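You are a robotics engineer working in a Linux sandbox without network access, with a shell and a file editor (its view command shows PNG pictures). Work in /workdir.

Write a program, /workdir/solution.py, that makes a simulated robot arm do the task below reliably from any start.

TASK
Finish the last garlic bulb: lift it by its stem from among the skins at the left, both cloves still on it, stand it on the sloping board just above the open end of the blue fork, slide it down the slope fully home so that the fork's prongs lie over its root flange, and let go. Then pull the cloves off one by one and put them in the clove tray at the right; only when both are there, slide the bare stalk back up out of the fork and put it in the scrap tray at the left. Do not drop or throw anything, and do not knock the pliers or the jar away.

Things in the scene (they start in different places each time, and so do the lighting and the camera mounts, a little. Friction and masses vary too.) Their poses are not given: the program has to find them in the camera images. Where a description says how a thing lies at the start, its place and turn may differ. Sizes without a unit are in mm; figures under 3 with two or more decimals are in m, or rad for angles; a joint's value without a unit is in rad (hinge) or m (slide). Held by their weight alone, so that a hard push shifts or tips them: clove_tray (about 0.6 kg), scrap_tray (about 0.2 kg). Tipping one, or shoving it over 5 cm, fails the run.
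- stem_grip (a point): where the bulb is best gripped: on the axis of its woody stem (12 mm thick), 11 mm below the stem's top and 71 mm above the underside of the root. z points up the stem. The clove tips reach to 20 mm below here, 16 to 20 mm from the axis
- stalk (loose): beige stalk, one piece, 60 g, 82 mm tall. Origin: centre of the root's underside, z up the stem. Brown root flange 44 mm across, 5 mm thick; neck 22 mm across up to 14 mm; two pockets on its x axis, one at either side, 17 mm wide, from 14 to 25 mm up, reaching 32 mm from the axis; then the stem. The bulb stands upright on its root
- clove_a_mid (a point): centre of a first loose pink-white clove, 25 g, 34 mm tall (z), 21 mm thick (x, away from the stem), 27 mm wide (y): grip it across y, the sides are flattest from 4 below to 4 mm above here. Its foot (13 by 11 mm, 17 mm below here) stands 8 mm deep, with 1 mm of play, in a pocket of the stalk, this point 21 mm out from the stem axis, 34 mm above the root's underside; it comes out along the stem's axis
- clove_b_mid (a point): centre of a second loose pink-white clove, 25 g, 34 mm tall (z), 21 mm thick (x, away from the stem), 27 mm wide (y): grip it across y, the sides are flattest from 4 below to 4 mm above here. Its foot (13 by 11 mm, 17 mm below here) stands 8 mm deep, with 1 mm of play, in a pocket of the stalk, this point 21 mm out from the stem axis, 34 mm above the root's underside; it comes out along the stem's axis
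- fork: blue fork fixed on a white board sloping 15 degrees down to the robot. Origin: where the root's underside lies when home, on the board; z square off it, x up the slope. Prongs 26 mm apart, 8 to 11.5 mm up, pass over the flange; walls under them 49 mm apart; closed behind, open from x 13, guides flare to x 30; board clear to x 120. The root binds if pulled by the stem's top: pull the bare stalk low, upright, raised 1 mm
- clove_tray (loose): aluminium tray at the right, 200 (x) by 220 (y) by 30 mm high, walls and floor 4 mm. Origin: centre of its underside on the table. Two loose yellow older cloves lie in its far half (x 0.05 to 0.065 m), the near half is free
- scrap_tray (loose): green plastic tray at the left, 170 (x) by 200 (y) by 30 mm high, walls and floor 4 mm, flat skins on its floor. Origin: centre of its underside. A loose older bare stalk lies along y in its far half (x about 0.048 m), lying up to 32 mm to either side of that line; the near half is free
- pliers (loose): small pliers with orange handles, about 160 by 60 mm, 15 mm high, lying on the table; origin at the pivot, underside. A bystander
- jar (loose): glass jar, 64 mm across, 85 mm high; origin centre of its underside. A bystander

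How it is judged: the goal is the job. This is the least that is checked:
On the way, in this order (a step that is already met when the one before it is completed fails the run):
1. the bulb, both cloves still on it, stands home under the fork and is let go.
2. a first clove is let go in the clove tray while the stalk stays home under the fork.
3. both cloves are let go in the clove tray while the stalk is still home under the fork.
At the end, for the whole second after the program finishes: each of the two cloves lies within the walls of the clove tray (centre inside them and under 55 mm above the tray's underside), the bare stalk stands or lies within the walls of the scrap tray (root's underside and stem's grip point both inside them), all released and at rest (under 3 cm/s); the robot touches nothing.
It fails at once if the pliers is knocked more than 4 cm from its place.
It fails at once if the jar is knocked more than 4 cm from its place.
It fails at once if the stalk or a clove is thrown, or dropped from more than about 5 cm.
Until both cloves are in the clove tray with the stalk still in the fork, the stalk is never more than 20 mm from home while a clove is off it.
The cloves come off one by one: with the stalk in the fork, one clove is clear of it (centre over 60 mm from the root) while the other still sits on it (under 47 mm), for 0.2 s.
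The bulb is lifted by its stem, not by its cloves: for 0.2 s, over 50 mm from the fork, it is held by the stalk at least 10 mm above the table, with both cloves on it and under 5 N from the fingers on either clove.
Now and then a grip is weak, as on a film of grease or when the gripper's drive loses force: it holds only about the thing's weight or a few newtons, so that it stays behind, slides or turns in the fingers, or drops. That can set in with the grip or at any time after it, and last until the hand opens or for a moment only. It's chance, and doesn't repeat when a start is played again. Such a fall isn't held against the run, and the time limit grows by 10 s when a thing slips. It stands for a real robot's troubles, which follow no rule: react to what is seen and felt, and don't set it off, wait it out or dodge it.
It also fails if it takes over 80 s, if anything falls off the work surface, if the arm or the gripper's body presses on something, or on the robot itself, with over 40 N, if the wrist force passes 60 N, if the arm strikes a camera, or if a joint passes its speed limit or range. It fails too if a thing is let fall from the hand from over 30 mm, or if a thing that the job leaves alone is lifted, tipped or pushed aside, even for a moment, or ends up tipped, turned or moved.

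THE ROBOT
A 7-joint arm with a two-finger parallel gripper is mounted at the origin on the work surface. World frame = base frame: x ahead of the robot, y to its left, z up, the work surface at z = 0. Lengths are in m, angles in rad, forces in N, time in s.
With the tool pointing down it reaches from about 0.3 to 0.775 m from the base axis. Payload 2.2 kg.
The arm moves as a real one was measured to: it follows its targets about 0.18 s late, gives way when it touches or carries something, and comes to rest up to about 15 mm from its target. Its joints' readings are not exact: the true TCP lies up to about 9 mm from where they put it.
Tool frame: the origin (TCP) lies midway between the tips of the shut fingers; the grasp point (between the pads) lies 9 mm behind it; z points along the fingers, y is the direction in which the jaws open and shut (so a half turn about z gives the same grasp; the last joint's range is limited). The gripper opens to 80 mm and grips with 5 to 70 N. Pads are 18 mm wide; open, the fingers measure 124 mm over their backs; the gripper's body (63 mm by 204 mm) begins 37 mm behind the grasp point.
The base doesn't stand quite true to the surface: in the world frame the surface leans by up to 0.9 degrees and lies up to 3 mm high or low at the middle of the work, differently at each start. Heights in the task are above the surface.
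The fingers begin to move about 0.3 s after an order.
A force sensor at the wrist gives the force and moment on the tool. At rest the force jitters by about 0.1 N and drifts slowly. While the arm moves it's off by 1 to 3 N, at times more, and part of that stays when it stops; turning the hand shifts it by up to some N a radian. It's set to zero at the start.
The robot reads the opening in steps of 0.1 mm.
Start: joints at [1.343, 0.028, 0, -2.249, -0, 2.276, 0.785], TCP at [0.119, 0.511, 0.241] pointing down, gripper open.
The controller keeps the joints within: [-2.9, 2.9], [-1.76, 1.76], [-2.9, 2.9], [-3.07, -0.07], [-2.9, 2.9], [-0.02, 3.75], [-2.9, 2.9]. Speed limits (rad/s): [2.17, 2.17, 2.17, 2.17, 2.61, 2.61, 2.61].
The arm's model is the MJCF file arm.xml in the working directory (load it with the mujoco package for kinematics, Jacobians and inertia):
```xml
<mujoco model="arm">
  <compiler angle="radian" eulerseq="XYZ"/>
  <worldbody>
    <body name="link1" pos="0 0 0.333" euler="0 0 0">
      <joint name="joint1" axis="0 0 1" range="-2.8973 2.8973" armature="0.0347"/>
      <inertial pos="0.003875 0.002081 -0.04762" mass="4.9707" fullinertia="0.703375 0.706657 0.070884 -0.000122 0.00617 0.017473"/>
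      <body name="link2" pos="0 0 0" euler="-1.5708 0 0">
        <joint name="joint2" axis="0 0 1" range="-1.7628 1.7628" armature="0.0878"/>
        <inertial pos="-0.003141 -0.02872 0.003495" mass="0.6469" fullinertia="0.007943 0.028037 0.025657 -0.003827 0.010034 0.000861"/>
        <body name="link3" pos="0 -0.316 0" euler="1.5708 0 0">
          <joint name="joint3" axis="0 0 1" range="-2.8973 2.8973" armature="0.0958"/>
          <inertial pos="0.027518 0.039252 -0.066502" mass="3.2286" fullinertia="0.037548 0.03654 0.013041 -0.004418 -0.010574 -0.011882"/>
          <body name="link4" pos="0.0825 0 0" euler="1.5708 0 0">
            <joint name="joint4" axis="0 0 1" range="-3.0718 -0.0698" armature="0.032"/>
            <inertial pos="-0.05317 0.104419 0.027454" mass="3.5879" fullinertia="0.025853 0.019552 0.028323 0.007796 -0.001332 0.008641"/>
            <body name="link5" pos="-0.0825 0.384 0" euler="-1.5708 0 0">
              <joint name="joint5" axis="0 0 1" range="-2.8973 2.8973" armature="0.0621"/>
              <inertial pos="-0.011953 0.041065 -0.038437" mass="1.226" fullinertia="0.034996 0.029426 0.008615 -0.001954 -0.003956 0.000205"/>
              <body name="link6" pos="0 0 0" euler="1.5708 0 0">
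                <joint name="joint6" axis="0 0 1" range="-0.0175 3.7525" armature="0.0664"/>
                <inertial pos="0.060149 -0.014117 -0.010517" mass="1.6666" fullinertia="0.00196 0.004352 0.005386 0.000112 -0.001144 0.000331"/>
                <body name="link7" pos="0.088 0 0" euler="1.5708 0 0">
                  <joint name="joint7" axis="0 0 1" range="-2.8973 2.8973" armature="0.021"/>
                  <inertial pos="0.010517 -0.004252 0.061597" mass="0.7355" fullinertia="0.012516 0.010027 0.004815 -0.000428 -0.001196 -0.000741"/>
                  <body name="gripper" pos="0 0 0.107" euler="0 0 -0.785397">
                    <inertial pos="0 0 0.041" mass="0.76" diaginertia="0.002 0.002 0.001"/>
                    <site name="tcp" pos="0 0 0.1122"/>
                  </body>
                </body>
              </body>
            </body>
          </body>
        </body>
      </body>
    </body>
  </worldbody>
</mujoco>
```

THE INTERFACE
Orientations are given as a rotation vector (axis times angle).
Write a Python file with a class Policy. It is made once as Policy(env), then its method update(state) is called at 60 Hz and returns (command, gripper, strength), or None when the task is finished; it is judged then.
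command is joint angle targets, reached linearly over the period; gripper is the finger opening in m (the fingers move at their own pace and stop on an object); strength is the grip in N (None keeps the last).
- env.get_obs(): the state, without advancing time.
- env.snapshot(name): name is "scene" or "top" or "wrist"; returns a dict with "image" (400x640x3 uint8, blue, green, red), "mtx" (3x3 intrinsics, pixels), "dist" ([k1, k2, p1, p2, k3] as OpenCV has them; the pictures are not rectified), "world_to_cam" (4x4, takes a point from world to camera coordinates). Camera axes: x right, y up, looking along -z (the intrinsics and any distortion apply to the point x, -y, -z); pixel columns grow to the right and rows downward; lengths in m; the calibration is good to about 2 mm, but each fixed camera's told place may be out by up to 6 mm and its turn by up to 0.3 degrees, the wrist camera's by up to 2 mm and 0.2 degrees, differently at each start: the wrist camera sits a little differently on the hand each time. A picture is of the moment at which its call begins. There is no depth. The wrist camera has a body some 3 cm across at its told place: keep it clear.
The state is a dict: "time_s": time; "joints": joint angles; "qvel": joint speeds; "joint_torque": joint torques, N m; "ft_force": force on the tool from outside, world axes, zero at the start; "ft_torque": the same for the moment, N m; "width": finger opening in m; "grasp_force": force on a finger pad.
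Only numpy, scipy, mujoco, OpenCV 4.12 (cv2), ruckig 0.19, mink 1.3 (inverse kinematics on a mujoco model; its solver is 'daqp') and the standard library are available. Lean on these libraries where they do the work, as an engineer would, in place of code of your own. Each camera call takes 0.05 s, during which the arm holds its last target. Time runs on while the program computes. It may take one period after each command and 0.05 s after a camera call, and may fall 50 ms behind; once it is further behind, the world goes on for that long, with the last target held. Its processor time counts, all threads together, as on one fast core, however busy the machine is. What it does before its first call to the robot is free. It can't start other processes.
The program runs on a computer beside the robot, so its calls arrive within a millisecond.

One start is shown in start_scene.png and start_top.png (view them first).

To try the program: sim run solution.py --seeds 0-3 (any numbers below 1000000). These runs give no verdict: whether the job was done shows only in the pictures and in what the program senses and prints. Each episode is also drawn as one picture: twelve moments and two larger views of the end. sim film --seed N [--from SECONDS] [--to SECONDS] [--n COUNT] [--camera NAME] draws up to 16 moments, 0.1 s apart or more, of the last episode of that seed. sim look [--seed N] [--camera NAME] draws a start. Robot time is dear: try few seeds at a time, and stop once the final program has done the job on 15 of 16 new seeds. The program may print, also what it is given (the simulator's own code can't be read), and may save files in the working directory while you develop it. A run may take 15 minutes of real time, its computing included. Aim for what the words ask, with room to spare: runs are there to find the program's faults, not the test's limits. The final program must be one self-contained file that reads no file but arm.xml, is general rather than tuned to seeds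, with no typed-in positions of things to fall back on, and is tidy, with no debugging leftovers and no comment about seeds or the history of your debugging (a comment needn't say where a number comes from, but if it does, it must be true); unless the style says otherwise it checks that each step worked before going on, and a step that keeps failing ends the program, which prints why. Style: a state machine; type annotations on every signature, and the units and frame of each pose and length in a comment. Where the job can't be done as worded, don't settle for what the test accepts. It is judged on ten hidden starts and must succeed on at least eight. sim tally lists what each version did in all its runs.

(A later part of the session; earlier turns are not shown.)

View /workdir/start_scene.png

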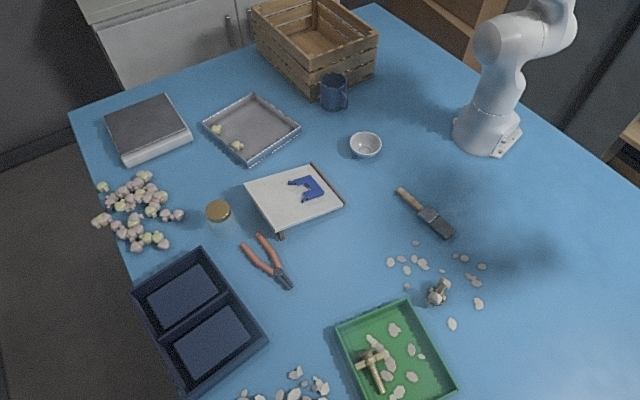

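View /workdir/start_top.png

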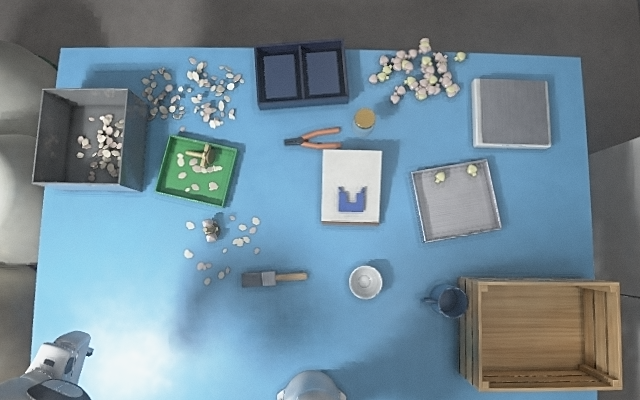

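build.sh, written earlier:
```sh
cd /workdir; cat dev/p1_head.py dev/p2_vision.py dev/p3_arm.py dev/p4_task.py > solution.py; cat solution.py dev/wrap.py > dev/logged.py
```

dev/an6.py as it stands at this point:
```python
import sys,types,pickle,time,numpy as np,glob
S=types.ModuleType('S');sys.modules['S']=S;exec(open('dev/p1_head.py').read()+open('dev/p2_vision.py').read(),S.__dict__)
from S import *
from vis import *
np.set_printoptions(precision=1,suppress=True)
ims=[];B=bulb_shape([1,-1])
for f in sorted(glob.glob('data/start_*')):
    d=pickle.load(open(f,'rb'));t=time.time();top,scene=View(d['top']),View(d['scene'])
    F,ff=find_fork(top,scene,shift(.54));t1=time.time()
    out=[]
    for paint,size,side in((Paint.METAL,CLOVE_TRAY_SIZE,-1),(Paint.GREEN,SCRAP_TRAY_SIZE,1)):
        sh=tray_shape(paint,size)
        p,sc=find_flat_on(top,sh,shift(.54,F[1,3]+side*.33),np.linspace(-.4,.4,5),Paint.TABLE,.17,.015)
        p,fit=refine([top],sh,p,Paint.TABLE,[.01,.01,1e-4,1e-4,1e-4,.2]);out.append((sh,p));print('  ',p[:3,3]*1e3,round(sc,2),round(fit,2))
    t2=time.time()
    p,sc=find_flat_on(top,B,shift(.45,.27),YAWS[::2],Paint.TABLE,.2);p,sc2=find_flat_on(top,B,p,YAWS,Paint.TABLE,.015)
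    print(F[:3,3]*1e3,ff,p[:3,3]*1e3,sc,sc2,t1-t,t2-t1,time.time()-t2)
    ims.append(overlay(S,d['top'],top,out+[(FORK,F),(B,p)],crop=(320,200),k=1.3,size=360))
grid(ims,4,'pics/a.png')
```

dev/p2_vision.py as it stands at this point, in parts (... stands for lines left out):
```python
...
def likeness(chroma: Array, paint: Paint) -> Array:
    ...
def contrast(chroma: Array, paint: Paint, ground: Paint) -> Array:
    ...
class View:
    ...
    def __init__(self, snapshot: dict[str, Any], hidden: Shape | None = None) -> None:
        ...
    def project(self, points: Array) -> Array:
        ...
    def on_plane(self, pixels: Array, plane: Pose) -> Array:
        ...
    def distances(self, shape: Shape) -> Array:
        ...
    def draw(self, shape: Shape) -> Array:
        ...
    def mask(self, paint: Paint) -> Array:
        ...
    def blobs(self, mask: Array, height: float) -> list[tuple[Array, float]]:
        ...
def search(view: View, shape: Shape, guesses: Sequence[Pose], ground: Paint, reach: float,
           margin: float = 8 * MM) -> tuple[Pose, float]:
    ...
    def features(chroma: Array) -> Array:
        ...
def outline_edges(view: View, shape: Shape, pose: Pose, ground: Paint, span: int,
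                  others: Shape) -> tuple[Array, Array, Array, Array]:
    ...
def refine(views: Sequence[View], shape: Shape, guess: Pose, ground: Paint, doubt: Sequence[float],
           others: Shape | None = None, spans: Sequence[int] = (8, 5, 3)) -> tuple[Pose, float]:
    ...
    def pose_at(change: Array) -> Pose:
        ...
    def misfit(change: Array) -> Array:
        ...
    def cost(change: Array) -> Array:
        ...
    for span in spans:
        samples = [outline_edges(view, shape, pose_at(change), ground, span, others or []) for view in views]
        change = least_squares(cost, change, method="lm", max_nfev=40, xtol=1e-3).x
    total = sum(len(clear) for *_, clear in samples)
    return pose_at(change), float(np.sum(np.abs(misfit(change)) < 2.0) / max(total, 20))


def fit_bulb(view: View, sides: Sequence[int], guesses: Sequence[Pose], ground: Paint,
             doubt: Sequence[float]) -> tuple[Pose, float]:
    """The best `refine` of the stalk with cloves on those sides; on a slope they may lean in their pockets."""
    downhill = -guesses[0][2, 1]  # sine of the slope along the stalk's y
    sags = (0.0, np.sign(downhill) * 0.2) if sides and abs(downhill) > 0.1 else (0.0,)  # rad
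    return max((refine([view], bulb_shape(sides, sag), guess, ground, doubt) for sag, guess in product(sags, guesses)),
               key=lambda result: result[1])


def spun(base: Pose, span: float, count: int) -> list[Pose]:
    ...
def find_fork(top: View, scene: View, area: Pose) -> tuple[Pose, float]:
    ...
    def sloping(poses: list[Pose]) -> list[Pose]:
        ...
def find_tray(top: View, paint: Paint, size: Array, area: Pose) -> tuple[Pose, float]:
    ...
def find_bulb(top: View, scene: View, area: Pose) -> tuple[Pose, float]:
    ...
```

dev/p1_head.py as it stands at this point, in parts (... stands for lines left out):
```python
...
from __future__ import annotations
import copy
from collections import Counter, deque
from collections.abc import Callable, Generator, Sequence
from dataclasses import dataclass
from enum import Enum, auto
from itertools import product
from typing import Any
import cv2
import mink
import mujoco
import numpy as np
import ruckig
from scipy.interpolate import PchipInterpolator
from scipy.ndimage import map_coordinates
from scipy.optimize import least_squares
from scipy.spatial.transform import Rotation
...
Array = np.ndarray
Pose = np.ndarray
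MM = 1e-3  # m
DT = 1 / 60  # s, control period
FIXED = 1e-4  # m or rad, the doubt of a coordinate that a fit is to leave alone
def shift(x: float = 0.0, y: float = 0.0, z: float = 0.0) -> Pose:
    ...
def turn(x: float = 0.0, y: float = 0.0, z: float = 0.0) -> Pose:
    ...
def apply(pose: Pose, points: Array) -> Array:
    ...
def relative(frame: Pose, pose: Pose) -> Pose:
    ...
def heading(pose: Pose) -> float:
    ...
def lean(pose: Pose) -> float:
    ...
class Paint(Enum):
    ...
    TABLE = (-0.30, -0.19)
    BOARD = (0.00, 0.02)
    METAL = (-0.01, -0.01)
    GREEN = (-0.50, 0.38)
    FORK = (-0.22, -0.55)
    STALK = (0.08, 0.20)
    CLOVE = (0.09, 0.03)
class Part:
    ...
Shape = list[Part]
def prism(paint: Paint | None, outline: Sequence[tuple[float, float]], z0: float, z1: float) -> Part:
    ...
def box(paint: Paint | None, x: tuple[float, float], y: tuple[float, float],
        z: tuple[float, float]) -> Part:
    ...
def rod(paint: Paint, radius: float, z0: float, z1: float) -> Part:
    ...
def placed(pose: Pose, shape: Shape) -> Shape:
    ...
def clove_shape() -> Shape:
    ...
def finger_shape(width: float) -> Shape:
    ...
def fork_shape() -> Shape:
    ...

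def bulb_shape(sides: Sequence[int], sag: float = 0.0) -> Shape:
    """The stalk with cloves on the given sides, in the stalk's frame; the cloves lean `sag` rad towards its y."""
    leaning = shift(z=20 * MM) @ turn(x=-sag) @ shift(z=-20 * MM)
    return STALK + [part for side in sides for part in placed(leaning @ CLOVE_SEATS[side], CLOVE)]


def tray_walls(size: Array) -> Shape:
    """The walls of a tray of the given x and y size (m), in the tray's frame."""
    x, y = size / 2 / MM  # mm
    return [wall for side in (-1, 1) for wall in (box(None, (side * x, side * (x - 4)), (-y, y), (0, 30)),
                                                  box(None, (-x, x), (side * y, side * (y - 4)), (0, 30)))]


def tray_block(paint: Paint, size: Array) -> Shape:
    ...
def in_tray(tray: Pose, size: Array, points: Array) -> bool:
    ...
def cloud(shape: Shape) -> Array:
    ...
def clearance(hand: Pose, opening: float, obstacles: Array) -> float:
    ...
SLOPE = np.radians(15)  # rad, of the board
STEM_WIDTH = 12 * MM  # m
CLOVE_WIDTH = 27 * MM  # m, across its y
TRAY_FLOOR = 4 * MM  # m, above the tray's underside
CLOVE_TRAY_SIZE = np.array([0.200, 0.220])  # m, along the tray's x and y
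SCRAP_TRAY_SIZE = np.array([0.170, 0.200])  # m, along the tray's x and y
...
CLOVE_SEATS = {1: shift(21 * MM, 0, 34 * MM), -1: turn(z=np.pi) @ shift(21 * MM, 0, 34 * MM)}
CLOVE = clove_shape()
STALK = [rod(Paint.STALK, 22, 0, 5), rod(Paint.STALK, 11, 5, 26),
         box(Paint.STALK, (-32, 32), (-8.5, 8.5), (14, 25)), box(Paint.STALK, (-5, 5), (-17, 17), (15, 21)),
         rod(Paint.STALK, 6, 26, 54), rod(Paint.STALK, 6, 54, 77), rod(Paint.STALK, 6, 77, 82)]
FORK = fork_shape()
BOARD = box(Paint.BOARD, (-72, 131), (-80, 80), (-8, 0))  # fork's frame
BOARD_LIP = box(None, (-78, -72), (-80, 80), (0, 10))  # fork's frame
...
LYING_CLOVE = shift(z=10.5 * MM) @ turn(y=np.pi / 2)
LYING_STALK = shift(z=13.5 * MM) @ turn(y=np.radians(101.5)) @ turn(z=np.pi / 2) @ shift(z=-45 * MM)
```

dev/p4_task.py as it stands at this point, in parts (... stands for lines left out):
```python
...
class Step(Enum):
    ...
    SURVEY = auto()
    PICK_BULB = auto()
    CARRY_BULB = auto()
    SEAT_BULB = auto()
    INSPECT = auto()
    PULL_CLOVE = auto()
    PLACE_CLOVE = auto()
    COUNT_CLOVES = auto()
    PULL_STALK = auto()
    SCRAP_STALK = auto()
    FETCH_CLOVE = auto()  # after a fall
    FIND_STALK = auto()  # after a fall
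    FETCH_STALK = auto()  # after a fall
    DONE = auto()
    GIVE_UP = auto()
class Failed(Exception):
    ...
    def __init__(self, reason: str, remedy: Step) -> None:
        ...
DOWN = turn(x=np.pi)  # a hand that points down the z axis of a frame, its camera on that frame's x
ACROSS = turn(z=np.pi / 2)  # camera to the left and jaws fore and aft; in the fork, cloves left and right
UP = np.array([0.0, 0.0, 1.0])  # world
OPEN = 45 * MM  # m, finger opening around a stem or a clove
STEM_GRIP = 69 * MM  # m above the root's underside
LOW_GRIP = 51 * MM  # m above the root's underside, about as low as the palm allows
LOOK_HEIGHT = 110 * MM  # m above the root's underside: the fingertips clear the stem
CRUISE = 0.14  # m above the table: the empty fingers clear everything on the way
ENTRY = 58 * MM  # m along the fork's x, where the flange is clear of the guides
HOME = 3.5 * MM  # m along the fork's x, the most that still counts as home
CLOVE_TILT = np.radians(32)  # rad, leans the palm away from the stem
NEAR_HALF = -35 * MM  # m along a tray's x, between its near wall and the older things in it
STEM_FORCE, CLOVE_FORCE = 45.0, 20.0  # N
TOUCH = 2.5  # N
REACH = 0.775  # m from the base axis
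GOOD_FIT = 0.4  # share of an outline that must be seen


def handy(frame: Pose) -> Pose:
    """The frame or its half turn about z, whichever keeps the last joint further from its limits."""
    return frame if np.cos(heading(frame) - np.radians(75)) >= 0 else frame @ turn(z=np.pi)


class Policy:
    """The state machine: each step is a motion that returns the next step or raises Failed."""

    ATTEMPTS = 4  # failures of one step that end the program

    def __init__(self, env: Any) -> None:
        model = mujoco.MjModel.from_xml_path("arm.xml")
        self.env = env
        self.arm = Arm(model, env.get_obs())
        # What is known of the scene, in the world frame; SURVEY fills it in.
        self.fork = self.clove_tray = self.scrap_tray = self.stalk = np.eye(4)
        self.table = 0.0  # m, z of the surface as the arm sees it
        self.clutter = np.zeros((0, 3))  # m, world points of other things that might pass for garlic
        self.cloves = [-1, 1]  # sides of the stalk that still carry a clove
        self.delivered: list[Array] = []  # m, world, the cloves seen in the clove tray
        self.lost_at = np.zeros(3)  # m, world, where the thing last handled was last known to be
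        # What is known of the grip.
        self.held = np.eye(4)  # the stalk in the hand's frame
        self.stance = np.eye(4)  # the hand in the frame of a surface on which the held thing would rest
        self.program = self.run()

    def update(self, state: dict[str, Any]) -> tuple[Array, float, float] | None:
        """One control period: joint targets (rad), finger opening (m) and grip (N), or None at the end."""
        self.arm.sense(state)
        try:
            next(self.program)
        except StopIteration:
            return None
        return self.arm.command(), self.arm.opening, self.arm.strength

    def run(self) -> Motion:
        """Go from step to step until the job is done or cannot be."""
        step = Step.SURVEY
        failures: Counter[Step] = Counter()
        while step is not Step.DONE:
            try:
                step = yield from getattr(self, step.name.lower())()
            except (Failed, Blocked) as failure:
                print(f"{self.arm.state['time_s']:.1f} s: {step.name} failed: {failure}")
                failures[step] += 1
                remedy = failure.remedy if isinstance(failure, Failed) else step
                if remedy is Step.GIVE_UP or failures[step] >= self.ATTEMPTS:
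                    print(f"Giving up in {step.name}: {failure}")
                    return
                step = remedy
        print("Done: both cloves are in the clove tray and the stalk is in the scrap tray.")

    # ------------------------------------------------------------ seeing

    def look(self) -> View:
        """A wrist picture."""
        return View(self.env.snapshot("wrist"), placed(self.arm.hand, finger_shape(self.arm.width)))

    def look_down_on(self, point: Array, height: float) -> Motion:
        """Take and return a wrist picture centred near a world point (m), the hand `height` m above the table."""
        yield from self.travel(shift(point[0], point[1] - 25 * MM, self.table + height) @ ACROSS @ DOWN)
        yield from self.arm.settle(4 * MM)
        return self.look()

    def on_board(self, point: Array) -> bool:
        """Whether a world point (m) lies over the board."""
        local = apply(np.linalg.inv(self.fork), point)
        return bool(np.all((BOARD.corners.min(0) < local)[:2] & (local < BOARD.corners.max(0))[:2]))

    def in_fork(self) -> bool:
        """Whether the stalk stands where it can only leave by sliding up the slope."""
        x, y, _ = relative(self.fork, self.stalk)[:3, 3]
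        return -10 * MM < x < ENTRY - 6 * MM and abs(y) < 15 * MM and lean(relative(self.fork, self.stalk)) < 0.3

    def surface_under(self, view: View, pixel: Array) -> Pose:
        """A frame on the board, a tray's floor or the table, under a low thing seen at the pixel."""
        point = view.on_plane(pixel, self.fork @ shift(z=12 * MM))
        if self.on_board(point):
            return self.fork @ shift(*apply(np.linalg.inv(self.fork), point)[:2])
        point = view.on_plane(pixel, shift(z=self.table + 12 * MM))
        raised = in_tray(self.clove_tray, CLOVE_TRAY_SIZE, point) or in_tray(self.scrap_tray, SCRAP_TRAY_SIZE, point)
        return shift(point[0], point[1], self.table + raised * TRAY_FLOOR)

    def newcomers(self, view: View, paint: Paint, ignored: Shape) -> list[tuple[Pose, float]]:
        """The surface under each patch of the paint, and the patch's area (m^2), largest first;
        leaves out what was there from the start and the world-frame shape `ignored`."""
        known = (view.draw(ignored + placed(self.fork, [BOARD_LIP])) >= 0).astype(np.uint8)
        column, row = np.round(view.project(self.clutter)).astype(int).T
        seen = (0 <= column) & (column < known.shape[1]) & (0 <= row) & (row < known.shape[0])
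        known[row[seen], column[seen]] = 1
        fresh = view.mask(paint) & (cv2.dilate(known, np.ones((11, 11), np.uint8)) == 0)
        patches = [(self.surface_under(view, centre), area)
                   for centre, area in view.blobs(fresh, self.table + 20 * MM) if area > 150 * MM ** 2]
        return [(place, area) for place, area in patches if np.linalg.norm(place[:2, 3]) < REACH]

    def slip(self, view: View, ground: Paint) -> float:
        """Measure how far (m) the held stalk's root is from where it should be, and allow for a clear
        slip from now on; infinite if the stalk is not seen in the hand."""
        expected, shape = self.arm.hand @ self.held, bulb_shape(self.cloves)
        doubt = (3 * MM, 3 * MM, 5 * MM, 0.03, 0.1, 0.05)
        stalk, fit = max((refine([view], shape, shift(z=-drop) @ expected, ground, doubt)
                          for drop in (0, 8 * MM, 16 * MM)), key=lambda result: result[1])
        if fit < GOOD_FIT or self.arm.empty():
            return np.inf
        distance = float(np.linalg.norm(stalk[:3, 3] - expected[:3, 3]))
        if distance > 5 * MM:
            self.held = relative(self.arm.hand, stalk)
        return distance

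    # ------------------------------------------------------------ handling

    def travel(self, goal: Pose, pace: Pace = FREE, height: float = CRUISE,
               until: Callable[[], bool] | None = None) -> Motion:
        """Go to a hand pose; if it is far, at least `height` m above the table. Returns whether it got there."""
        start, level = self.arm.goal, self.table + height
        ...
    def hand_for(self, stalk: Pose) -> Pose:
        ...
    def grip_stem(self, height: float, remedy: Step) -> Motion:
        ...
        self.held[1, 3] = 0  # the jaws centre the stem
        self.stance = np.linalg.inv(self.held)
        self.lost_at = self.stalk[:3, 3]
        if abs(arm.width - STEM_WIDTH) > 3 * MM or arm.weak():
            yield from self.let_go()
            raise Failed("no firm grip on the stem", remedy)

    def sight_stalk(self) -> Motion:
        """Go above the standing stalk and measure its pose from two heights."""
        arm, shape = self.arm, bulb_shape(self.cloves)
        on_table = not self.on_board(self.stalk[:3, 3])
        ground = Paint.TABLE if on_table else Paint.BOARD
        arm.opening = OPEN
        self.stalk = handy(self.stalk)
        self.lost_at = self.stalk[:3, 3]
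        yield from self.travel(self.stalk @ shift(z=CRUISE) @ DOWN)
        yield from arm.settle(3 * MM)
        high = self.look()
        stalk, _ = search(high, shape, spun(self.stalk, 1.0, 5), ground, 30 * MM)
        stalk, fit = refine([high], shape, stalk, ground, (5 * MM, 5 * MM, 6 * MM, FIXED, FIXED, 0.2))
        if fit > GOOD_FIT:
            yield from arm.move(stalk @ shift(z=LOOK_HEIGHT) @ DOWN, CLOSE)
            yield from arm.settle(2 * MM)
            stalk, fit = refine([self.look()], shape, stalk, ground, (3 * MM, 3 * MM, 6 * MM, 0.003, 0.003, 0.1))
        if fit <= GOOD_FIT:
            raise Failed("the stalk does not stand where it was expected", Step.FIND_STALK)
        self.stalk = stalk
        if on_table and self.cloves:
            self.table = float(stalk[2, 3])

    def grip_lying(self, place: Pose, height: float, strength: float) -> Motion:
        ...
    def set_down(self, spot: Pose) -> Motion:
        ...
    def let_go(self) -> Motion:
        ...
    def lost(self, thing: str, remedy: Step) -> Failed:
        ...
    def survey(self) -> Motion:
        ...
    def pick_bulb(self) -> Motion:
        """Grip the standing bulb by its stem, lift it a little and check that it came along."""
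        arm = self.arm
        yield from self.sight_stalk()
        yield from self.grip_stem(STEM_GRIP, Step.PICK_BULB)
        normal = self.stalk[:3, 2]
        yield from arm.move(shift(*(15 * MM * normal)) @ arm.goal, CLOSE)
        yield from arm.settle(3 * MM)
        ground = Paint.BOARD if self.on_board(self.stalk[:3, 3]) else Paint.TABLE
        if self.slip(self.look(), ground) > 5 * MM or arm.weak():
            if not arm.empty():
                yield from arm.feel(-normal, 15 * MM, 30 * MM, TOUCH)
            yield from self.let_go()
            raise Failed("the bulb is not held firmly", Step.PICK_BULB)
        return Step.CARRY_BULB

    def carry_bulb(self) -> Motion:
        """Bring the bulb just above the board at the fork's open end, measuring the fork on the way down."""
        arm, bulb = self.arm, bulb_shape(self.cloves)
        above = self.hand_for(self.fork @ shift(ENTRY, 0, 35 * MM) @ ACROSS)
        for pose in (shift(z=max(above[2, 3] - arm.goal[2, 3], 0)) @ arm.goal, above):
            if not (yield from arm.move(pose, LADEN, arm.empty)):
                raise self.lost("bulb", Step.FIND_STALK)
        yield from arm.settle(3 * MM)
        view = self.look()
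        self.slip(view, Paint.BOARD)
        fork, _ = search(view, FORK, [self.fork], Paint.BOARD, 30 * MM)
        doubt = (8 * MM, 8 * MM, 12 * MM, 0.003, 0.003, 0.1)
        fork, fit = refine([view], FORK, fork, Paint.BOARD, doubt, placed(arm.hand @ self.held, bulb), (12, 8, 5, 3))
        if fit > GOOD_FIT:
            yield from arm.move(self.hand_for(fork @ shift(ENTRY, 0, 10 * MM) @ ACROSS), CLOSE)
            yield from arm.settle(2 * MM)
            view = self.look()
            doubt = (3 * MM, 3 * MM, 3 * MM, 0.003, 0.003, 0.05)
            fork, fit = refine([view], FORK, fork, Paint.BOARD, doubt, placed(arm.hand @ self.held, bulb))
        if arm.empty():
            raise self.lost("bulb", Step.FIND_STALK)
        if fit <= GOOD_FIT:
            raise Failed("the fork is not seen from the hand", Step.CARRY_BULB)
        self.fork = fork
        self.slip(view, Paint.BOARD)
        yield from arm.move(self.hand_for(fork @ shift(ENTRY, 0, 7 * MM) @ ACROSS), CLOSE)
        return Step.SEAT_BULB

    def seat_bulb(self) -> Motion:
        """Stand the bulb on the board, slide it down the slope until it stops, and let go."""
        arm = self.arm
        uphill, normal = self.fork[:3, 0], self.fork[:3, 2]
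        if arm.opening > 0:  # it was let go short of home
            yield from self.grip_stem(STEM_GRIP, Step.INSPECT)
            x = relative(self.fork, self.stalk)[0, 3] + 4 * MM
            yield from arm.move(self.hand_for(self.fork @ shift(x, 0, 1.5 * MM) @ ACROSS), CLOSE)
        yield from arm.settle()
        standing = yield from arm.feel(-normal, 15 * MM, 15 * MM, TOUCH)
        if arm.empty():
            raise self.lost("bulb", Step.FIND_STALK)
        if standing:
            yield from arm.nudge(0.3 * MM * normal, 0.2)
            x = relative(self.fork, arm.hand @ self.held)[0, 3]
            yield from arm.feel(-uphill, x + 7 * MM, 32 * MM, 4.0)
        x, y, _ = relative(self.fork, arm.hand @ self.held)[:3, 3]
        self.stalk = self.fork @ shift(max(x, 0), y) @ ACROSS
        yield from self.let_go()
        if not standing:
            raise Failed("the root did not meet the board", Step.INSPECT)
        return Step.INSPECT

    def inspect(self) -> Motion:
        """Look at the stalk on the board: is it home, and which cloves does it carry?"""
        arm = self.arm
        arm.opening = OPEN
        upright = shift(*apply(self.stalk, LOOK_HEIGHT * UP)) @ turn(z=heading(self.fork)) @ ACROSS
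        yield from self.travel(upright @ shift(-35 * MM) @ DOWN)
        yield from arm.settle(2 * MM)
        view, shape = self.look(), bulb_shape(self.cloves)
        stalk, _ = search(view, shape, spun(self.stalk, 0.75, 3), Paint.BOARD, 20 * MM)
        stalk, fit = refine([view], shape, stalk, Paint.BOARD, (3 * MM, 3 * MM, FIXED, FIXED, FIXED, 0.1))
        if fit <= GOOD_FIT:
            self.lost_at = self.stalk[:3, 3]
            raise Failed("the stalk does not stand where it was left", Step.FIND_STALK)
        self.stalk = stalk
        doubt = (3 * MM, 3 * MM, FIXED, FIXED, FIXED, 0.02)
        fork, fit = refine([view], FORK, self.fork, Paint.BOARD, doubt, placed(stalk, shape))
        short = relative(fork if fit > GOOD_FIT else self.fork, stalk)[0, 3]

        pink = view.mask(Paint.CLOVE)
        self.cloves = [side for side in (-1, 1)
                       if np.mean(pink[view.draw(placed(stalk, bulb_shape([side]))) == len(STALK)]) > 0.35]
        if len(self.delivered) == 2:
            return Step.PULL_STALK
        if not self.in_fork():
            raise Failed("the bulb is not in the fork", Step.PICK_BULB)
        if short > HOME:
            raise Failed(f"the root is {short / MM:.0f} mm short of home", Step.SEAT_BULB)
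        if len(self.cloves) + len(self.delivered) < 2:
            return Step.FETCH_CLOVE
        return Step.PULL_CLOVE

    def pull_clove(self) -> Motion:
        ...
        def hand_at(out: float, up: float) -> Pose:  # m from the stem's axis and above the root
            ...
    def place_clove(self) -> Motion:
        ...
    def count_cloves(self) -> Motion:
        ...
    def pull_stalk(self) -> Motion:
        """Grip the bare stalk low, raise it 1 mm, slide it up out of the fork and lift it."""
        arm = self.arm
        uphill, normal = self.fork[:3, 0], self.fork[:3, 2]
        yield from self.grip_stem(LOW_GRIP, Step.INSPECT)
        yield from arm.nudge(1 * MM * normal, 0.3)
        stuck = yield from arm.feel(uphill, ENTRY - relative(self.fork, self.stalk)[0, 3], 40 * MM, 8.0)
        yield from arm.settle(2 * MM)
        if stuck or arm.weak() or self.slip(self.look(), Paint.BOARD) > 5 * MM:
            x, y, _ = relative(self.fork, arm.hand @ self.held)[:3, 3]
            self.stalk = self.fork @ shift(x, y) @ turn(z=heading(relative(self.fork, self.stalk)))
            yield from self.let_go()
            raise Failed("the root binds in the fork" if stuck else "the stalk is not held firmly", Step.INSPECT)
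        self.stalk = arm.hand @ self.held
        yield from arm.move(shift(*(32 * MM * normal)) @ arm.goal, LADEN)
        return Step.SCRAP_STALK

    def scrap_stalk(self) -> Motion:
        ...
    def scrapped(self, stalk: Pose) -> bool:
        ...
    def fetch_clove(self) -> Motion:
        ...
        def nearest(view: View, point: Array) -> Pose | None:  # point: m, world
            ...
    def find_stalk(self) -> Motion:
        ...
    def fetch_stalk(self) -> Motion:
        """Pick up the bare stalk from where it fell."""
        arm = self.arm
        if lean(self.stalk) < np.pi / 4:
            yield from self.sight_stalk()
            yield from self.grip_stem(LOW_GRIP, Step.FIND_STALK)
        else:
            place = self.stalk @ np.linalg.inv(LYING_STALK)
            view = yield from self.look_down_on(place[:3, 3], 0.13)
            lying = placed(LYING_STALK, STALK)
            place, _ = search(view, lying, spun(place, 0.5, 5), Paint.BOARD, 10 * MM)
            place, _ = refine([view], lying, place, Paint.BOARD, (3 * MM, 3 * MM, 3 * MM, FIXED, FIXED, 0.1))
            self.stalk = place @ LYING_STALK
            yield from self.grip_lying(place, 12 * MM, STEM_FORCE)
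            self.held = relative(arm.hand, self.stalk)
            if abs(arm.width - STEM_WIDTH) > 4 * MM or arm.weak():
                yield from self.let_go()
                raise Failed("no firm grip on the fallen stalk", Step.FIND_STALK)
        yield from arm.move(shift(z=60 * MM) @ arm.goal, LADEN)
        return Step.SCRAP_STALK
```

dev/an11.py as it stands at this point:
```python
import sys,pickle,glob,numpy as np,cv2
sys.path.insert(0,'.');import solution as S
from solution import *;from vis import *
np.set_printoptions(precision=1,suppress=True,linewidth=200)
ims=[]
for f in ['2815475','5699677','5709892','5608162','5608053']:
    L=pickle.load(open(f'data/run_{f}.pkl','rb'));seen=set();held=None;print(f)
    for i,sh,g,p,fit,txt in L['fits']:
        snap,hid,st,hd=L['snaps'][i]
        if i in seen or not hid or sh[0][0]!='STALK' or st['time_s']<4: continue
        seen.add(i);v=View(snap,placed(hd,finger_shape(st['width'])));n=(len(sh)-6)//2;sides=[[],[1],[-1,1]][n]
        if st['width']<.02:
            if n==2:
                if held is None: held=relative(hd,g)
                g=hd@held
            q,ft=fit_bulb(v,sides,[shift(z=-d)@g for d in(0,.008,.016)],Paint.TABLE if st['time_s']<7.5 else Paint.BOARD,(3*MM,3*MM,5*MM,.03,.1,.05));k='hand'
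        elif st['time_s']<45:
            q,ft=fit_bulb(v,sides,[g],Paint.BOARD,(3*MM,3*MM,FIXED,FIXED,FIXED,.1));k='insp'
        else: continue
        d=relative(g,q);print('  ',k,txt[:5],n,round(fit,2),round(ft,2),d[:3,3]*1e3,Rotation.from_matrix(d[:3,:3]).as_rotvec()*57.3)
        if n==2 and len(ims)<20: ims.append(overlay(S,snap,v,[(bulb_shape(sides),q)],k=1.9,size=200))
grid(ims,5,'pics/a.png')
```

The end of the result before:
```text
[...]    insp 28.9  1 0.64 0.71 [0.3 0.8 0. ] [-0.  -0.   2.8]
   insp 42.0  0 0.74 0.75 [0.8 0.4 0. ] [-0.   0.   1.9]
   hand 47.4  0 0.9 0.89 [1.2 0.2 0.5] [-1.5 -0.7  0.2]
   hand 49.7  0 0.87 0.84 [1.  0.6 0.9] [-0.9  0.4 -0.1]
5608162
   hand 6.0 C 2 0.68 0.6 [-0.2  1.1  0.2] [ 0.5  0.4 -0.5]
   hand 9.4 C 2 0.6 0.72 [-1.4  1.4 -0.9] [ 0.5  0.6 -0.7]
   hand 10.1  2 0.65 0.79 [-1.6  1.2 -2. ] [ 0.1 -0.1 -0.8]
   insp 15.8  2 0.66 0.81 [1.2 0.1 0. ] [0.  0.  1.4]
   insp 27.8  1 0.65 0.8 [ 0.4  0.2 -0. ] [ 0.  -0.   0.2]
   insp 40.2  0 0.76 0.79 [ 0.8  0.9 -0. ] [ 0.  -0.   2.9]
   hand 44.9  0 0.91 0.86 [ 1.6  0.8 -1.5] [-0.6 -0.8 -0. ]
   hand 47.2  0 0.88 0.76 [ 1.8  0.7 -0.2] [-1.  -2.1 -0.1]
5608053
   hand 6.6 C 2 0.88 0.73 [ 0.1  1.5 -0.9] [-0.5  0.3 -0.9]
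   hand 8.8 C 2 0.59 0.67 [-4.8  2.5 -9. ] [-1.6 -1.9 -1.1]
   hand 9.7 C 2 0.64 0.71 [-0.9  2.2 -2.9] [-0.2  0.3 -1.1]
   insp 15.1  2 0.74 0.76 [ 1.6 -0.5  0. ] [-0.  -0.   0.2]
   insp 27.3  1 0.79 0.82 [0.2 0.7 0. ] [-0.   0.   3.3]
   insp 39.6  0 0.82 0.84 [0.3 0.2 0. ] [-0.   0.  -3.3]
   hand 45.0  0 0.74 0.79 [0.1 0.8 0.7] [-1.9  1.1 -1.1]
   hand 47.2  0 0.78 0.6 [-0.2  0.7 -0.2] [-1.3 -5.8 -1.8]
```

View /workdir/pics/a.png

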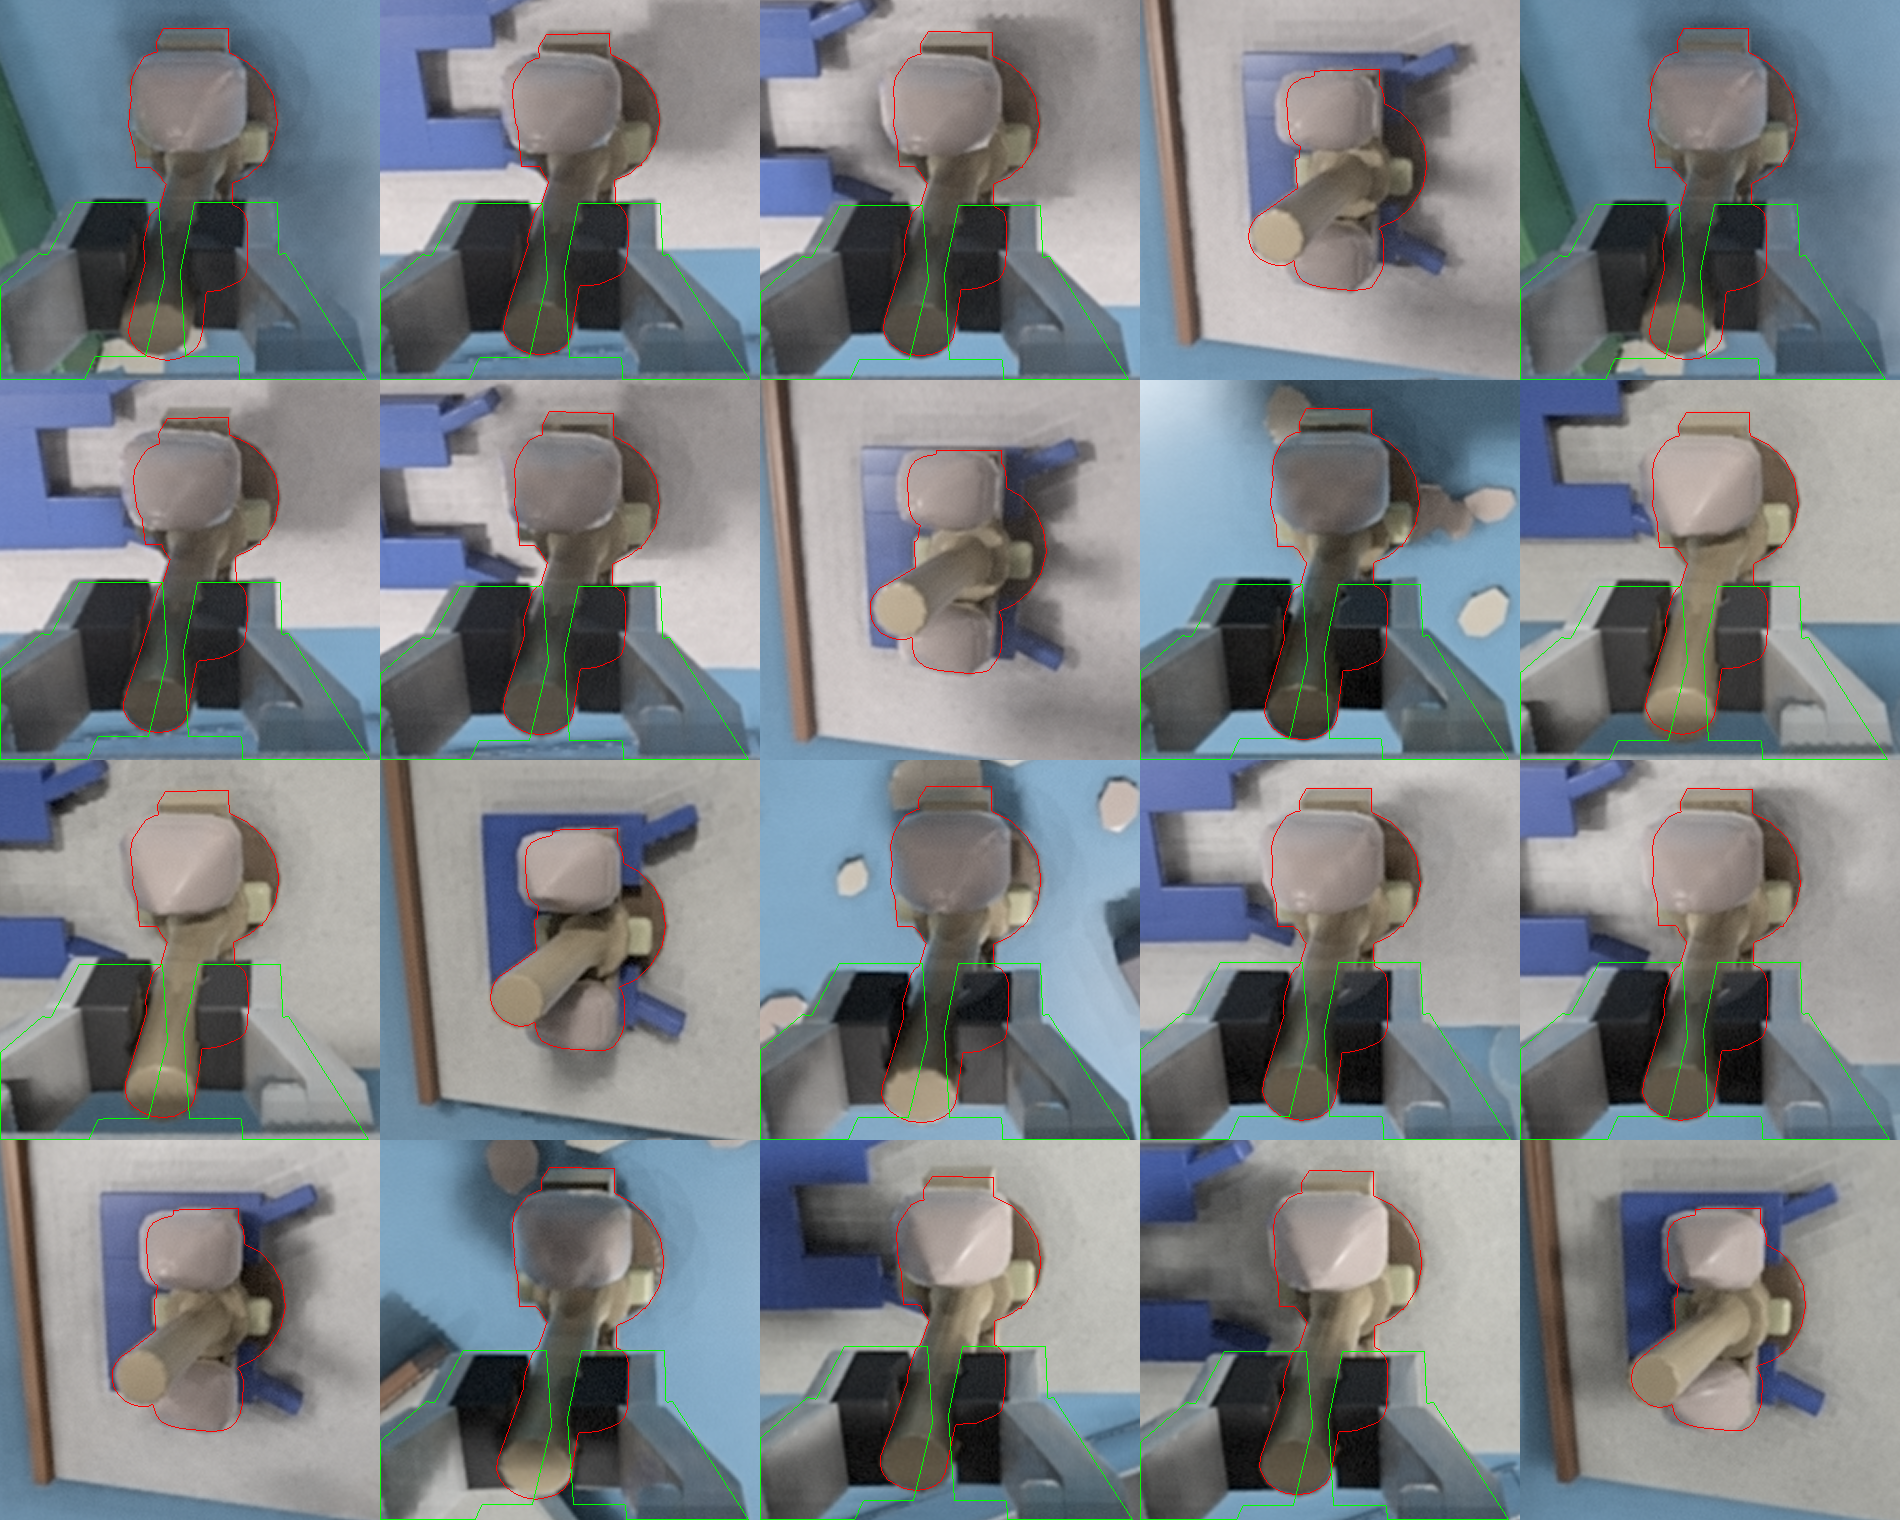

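```bash
cd /workdir; python - <<'E'
p='dev/p2_vision.py';s=open(p).read()
a=s.index("def fit_bulb");b=s.index("def spun")
s=s[:a]+'''def best_fit(view: View, shapes: Sequence[Shape], guesses: Sequence[Pose], ground: Paint,
             doubt: Sequence[float]) -> tuple[Pose, float]:
    """The best result of `refine` over several shapes and guesses."""
    return max((refine([view], shape, guess, ground, doubt) for shape, guess in product(shapes, guesses)),
               key=lambda result: result[1])


'''+s[b:]
open(p,'w').write(s)
p='dev/p1_head.py';s=open(p).read()
s=s.replace("def tray_walls",'''def bulb_shapes(sides: Sequence[int], stalk: Pose) -> list[Shape]:
    """How the bulb may look at that pose: on a slope the cloves may lean over in their pockets."""
    downhill = -stalk[2, 1]  # sine of the slope along the stalk's y
    sags = (0.0, np.sign(downhill) * 0.2) if sides and abs(downhill) > 0.1 else (0.0,)  # rad
    return [bulb_shape(sides, sag) for sag in sags]


def tray_walls''')
open(p,'w').write(s)
p='dev/p4_task.py';s=open(p).read()
a=s.index("        expected, shape = self.arm.hand @ self.held");b=s.index("    # ------------------------------------------------------------ handling")
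s=s[:a]+'''        hand = self.arm.hand
        shapes = [placed(self.held, shape) for shape in bulb_shapes(self.cloves, hand @ self.held)]
        guesses = [hand @ shift(z=slide) for slide in (0, 8 * MM, 16 * MM)]
        # Between the pads it can slide along the fingers and swing about the jaws' axis, but little else.
        moved, fit = best_fit(view, shapes, guesses, ground, (0.3 * MM, 1 * MM, 5 * MM, 0.003, 0.03, 0.01))
        if fit < GOOD_FIT or self.arm.empty():
            return np.inf
        held = relative(hand, moved) @ self.held
        held[1, 3] = self.held[1, 3]
        distance = float(np.linalg.norm(held[:3, 3] - self.held[:3, 3]))
        if distance > SLIPPED:
            self.held = held
        return distance

'''+s[b:]
s=s.replace("TOUCH = 2.5  # N\n","TOUCH = 2.5  # N\nSLIPPED = 5 * MM  # m, a shift of the root in the hand that is beyond the error of measuring it\n").replace("ground) > 5 * MM","ground) > SLIPPED").replace("Paint.BOARD) > 5 * MM","Paint.BOARD) > SLIPPED")
s=s.replace("        stalk, fit = refine([view], shape, stalk, Paint.BOARD, (3 * MM, 3 * MM, FIXED, FIXED, FIXED, 0.1))\n","        doubt = (3 * MM, 3 * MM, FIXED, FIXED, FIXED, 0.1)\n        stalk, fit = best_fit(view, bulb_shapes(self.cloves, stalk), [stalk], Paint.BOARD, doubt)\n")
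open(p,'w').write(s)
s=open('dev/an11.py').read()
s=s.replace("(len(sh)-6)","(len(sh)-6)")
s=s.replace("q,ft=fit_bulb(v,sides,[shift(z=-d)@g for d in(0,.008,.016)],Paint.TABLE if st['time_s']<7.5 else Paint.BOARD,(3*MM,3*MM,5*MM,.03,.1,.05));k='hand'",
"""H=relative(hd,g);k='hand'
            for off in (.012,0):
                H2=shift(z=-off)@H;q,ft=best_fit(v,[placed(H2,x) for x in bulb_shapes(sides,g)],[hd@shift(z=d) for d in(0,.008,.016)],Paint.TABLE if st['time_s']<7.5 else Paint.BOARD,(.3*MM,1*MM,5*MM,.003,.03,.01));q=q@H2
                if off: print(' '*80,'believed 12 higher:',relative(g,q)[:3,3]*1e3)""")
s=s.replace("        elif st['time_s']<45:\n            q,ft=fit_bulb(v,sides,[g],Paint.BOARD,(3*MM,3*MM,FIXED,FIXED,FIXED,.1));k='insp'\n","")
open('dev/an11.py','w').write(s)
E
sh dev/build.sh; python dev/an11.py | paste - - | sed 's/   */  /g'
```

```text
2815475	  believed 12 higher: [-0.8  0.6  0.1]
  hand 5.5 C 2 0.73 0.73 [-1.2  0.8 -0.7] [ 0.1  1.  -0.2]	  believed 12 higher: [-0.8  1.3 -1.7]
  hand 9.0 C 2 0.58 0.58 [-1.1  1.3 -1.9] [0.2 0.8 0. ]	  believed 12 higher: [-0.7  1.3 -2. ]
  hand 9.8 C 2 0.5 0.55 [-0.8  1.3 -2. ] [ 0.1  0.6 -0.1]	5699677
  believed 12 higher: [-0.9  0.8 -1.1]	  hand 5.5 C 2 0.82 0.68 [-0.8  0.8 -1. ] [ 0.1  0.6 -0.3]
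  believed 12 higher: [-0.6  1.3 -2.2]	  hand 9.0 C 2 0.52 0.58 [-0.6  1.3 -2.3] [ 0.1  0.4 -0.1]
  believed 12 higher: [-0.6  1.3 -2.1]	  hand 9.8 C 2 0.6 0.57 [-0.7  1.4 -2.3] [ 0.1  0.5 -0.3]
  believed 12 higher: [0.6 0.  3. ]	  hand 47.0  0 0.68 0.49 [0.3 0.1 1.9] [-0.  -0.2 -0.1]
  believed 12 higher: [-0.1  0.3  2.1]	  hand 49.4  0 0.77 0.55 [-0.1  0.3  1.9] [-0.1  0.1 -0.1]
5709892	  believed 12 higher: [-0.8  0.9 -0.6]
  hand 6.0 C 2 0.63 0.59 [-0.9  0.9 -0.7] [0.2 0.6 0. ]	  believed 12 higher: [-1.2  1.2 -1.3]
  hand 9.2 C 2 0.85 0.85 [-1.3  1.2 -1.5] [0.2 0.9 0.3]	  believed 12 higher: [-1.1  1.2 -1.3]
  hand 10.1  2 0.71 0.82 [-1.2  1.1 -1.5] [0.2 0.8 0. ]	  believed 12 higher: [ 0.2  1.1 -1.2]
  hand 47.4  0 0.9 0.72 [-0.  1.2 -1.9] [-0.2  0.4 -0.1]	  believed 12 higher: [-0.1  1.5 -2.2]
  hand 49.7  0 0.87 0.76 [-0.4  1.6 -3. ] [-0.1  0.7  0. ]	5608162
  believed 12 higher: [-0.4  0.9  0.1]	  hand 6.0 C 2 0.68 0.59 [-0.4  0.9 -0.1] [ 0.1  0.3 -0.1]
  believed 12 higher: [-1.  1.  -0.2]	  hand 9.4 C 2 0.6 0.72 [-1.1  1.1 -0.4] [ 0.2  0.8 -0.1]
  believed 12 higher: [-1.3  0.8 -0.3]	  hand 10.1  2 0.65 0.75 [-1.5  0.8 -0.5] [ 0.1  1.1 -0.2]
  believed 12 higher: [ 0.9  1.3 -3.1]	  hand 44.9  0 0.91 0.85 [ 1.1  1.3 -2.8] [-0.2 -0.9 -0.1]
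  believed 12 higher: [ 0.8  1.3 -2. ]	  hand 47.2  0 0.88 0.75 [ 1.1  1.3 -1.6] [-0.2 -1.  -0.1]
5608053	  believed 12 higher: [-0.1  1.6 -1.5]
  hand 6.6 C 2 0.88 0.73 [-0.2  1.6 -1.8] [-0.  0.2 -0.1]	  believed 12 higher: [-0.7  2.1 -2.2]
  hand 8.8 C 2 0.59 0.63 [-0.8  2.1 -2.4] [-0.  0.7 -0.4]	  believed 12 higher: [-0.8  2.2 -2.2]
  hand 9.7 C 2 0.64 0.68 [-0.7  2.2 -2.4] [-0.  0.6 -0.2]	  believed 12 higher: [-1.7  2.1 -1.8]
  hand 45.0  0 0.74 0.62 [-2.2  2.4 -4.2] [-0.2  2.7 -0.2]	  believed 12 higher: [-0.6  0.8  1.1]
  hand 47.2  0 0.78 0.56 [-0.9  0.9  0.6] [-0.  0.8 -0.2]
```

```bash
cd /workdir; python - <<'E'
p='dev/p4_task.py';s=open(p).read()
s=s.replace('''        if fit < GOOD_FIT or self.arm.empty():
            return np.inf
''','''        if fit < GOOD_FIT:
            return 0.0
''').replace("slip from now on; infinite if the stalk is not seen in the hand.","slip from now on; zero if the picture does not tell.")
s=s.replace("SLIPPED = 5 * MM","SLIPPED = 6 * MM")
a=s.index("        normal = self.stalk[:3, 2]\n        yield from arm.move(shift(*(15");b=s.index("        return Step.CARRY_BULB")
s=s[:a]+"        yield from self.lift_stalk(Step.PICK_BULB)\n"+s[b:]
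s=s.replace('''        """Grip the standing bulb by its stem, lift it a little and check that it came along."""
        arm = self.arm
''','''        """Lift the standing bulb by its stem."""
''')
s=s.replace("    def sight_stalk(",'''    def lift_stalk(self, remedy: Step) -> Motion:
        """Lift the gripped stalk a little and check that it came along; if not, put it back."""
        arm, normal = self.arm, self.stalk[:3, 2]
        yield from arm.move(shift(*(15 * MM * normal)) @ arm.goal, CLOSE)
        yield from arm.settle(3 * MM)
        ground = Paint.BOARD if self.on_board(self.stalk[:3, 3]) else Paint.TABLE
        if arm.empty() or arm.weak() or self.slip(self.look(), ground) > SLIPPED:
            if not arm.empty():
                yield from arm.feel(-normal, 15 * MM, 30 * MM, TOUCH)
            yield from self.let_go()
            raise Failed("the stem is not held firmly", remedy)

    def sight_stalk(''')
a=s.index("        yield from arm.settle(2 * MM)\n        if stuck");b=s.index("        return Step.SCRAP_STALK")
s=s[:a]+'''        x, y, _ = relative(self.fork, arm.hand @ self.held)[:3, 3]
        self.stalk = self.fork @ shift(x, y) @ turn(z=heading(relative(self.fork, self.stalk)))
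        if stuck or arm.weak():
            yield from self.let_go()
            raise Failed("the root binds in the fork" if stuck else "the stem is not held firmly", Step.INSPECT)
        yield from self.lift_stalk(Step.INSPECT)
        yield from arm.move(shift(*(17 * MM * normal)) @ arm.goal, LADEN)
'''+s[b:]
s=s.replace('''            yield from self.grip_stem(LOW_GRIP, Step.FIND_STALK)
''','''            yield from self.grip_stem(LOW_GRIP, Step.FETCH_STALK)
            yield from self.lift_stalk(Step.FETCH_STALK)
''')
open(p,'w').write(s)
E
cat > dev/fault.py <<'E'

# ======== fault injection: (step, nth visit, delay s, duration s, extra opening m)
_Logged=Policy
class Policy(_Logged):
    def update(s,st):
        r=super().update(st)
        if r is None: return None
        for name,nth,delay,dur,op in FAULTS:
            ts=[t for t,n in _L['steps'] if n==name]
            if len(ts)>nth and 0<=st['time_s']-ts[nth]-delay<dur and r[1]==0: r=(r[0],op,r[2])
        if STOP and sum(n==STOP[0] for t,n in _L['steps'])>STOP[1]: s.dump();return None
        return r
E
cat > dev/inj.sh <<'E'
# seed faults stop
cd /workdir; (cat dev/logged.py; echo "FAULTS=$2;STOP=$3"; cat dev/fault.py) > dev/inj_$1.py; sim run dev/inj_$1.py --seeds $1
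E
sh dev/build.sh
sh dev/inj.sh 1 "[('CARRY_BULB',0,1.0,.3,.02),('PULL_CLOVE',0,3.9,.3,.035)]" "('PULL_CLOVE',2)"
sh dev/inj.sh 2 "[('PLACE_CLOVE',0,0.3,.3,.035),('SCRAP_STALK',0,0.3,.3,.02)]" "None"
```

```text
seed 1: ran (13.21 s, 2.61 s of it while the program computed)
  peaks (forces smoothed over 0.04 s; joint_speed as a share of its limit): {'wrist_N': 2.63, 'joint_speed': 0.48}
  printed:
    7.5 s: CARRY_BULB failed: the bulb slipped out of the fingers
    8.4 s: FIND_STALK failed: the stalk is not seen
    9.5 s: FIND_STALK failed: the stalk is not seen
    10.3 s: FIND_STALK failed: the stalk is not seen
    11.2 s: FIND_STALK failed: the stalk is not seen
    Giving up in FIND_STALK: the stalk is not seen
    slip [0.7] new [[247, 179], [172], [178, 172], [236, 169]] insp
    GRIPDROP ['6.5s:45->0.0N']
    minfit (0.04, '10.3 CLOVE ')
    data/run_7055349.pkl 0:SURVEY 0:PICK_BULB 5:CARRY_BULB 8:FIND_STALK 8:FIND_STALK 10:FIND_STALK 10:FIND_STALK
seed 1 drawn, picture: /workdir/pics/film_16_1.png
1 run
seed 2: ran (74.14 s, 1.26 s of it while the program computed)
  peaks (forces smoothed over 0.04 s; joint_speed as a share of its limit): {'wrist_N': 12.32, 'joint_speed': 0.58}
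  printed:
    21.6 s: PLACE_CLOVE failed: the clove slipped out of the fingers
    22.5 s: FETCH_CLOVE failed: no stray clove is seen outside the tray
    23.4 s: COUNT_CLOVES failed: a clove is missing from the tray
    58.7 s: SCRAP_STALK failed: the stalk slipped out of the fingers
    Done: both cloves are in the clove tray and the stalk is in the scrap tray.
    slip [1.3, 2.3, 2.3, 4.3, 0.1] new [[], [], [410], [418], [393], [435, 394], [1669, 326, 256]] insp [-2.4 -2.9][0.84, 0.93] [-2.2 -2.5][0.02, 0.91] [-2.  -2.4][0.01, 0.02]
    GRIPDROP ['20.5s:20->0.0N', '57.8s:44->0.0N']
    minfit (0.21, '59.5 STALK ')
    data/run_8010402.pkl 0:SURVEY 0:PICK_BULB 6:CARRY_BULB 10:SEAT_BULB 14:INSPECT 15:PULL_CLOVE 20:PLACE_CLOVE 22:FETCH_CLOVE 22:COUNT_CLOVES 23:FETCH_CLOVE 31:PLACE_CLOVE 36:COUNT_CLOVES 37:INSPECT 39:PULL_CLOVE 44:PLACE_CLOVE 48:COUNT_CLOVES 49:INSPECT 51:PULL_STALK 57:SCRAP_STALK 59:FIND_STALK 60:FETCH_STALK 67:SCRAP_STALK
seed 2 drawn, picture: /workdir/pics/film_17_2.png
1 run
```

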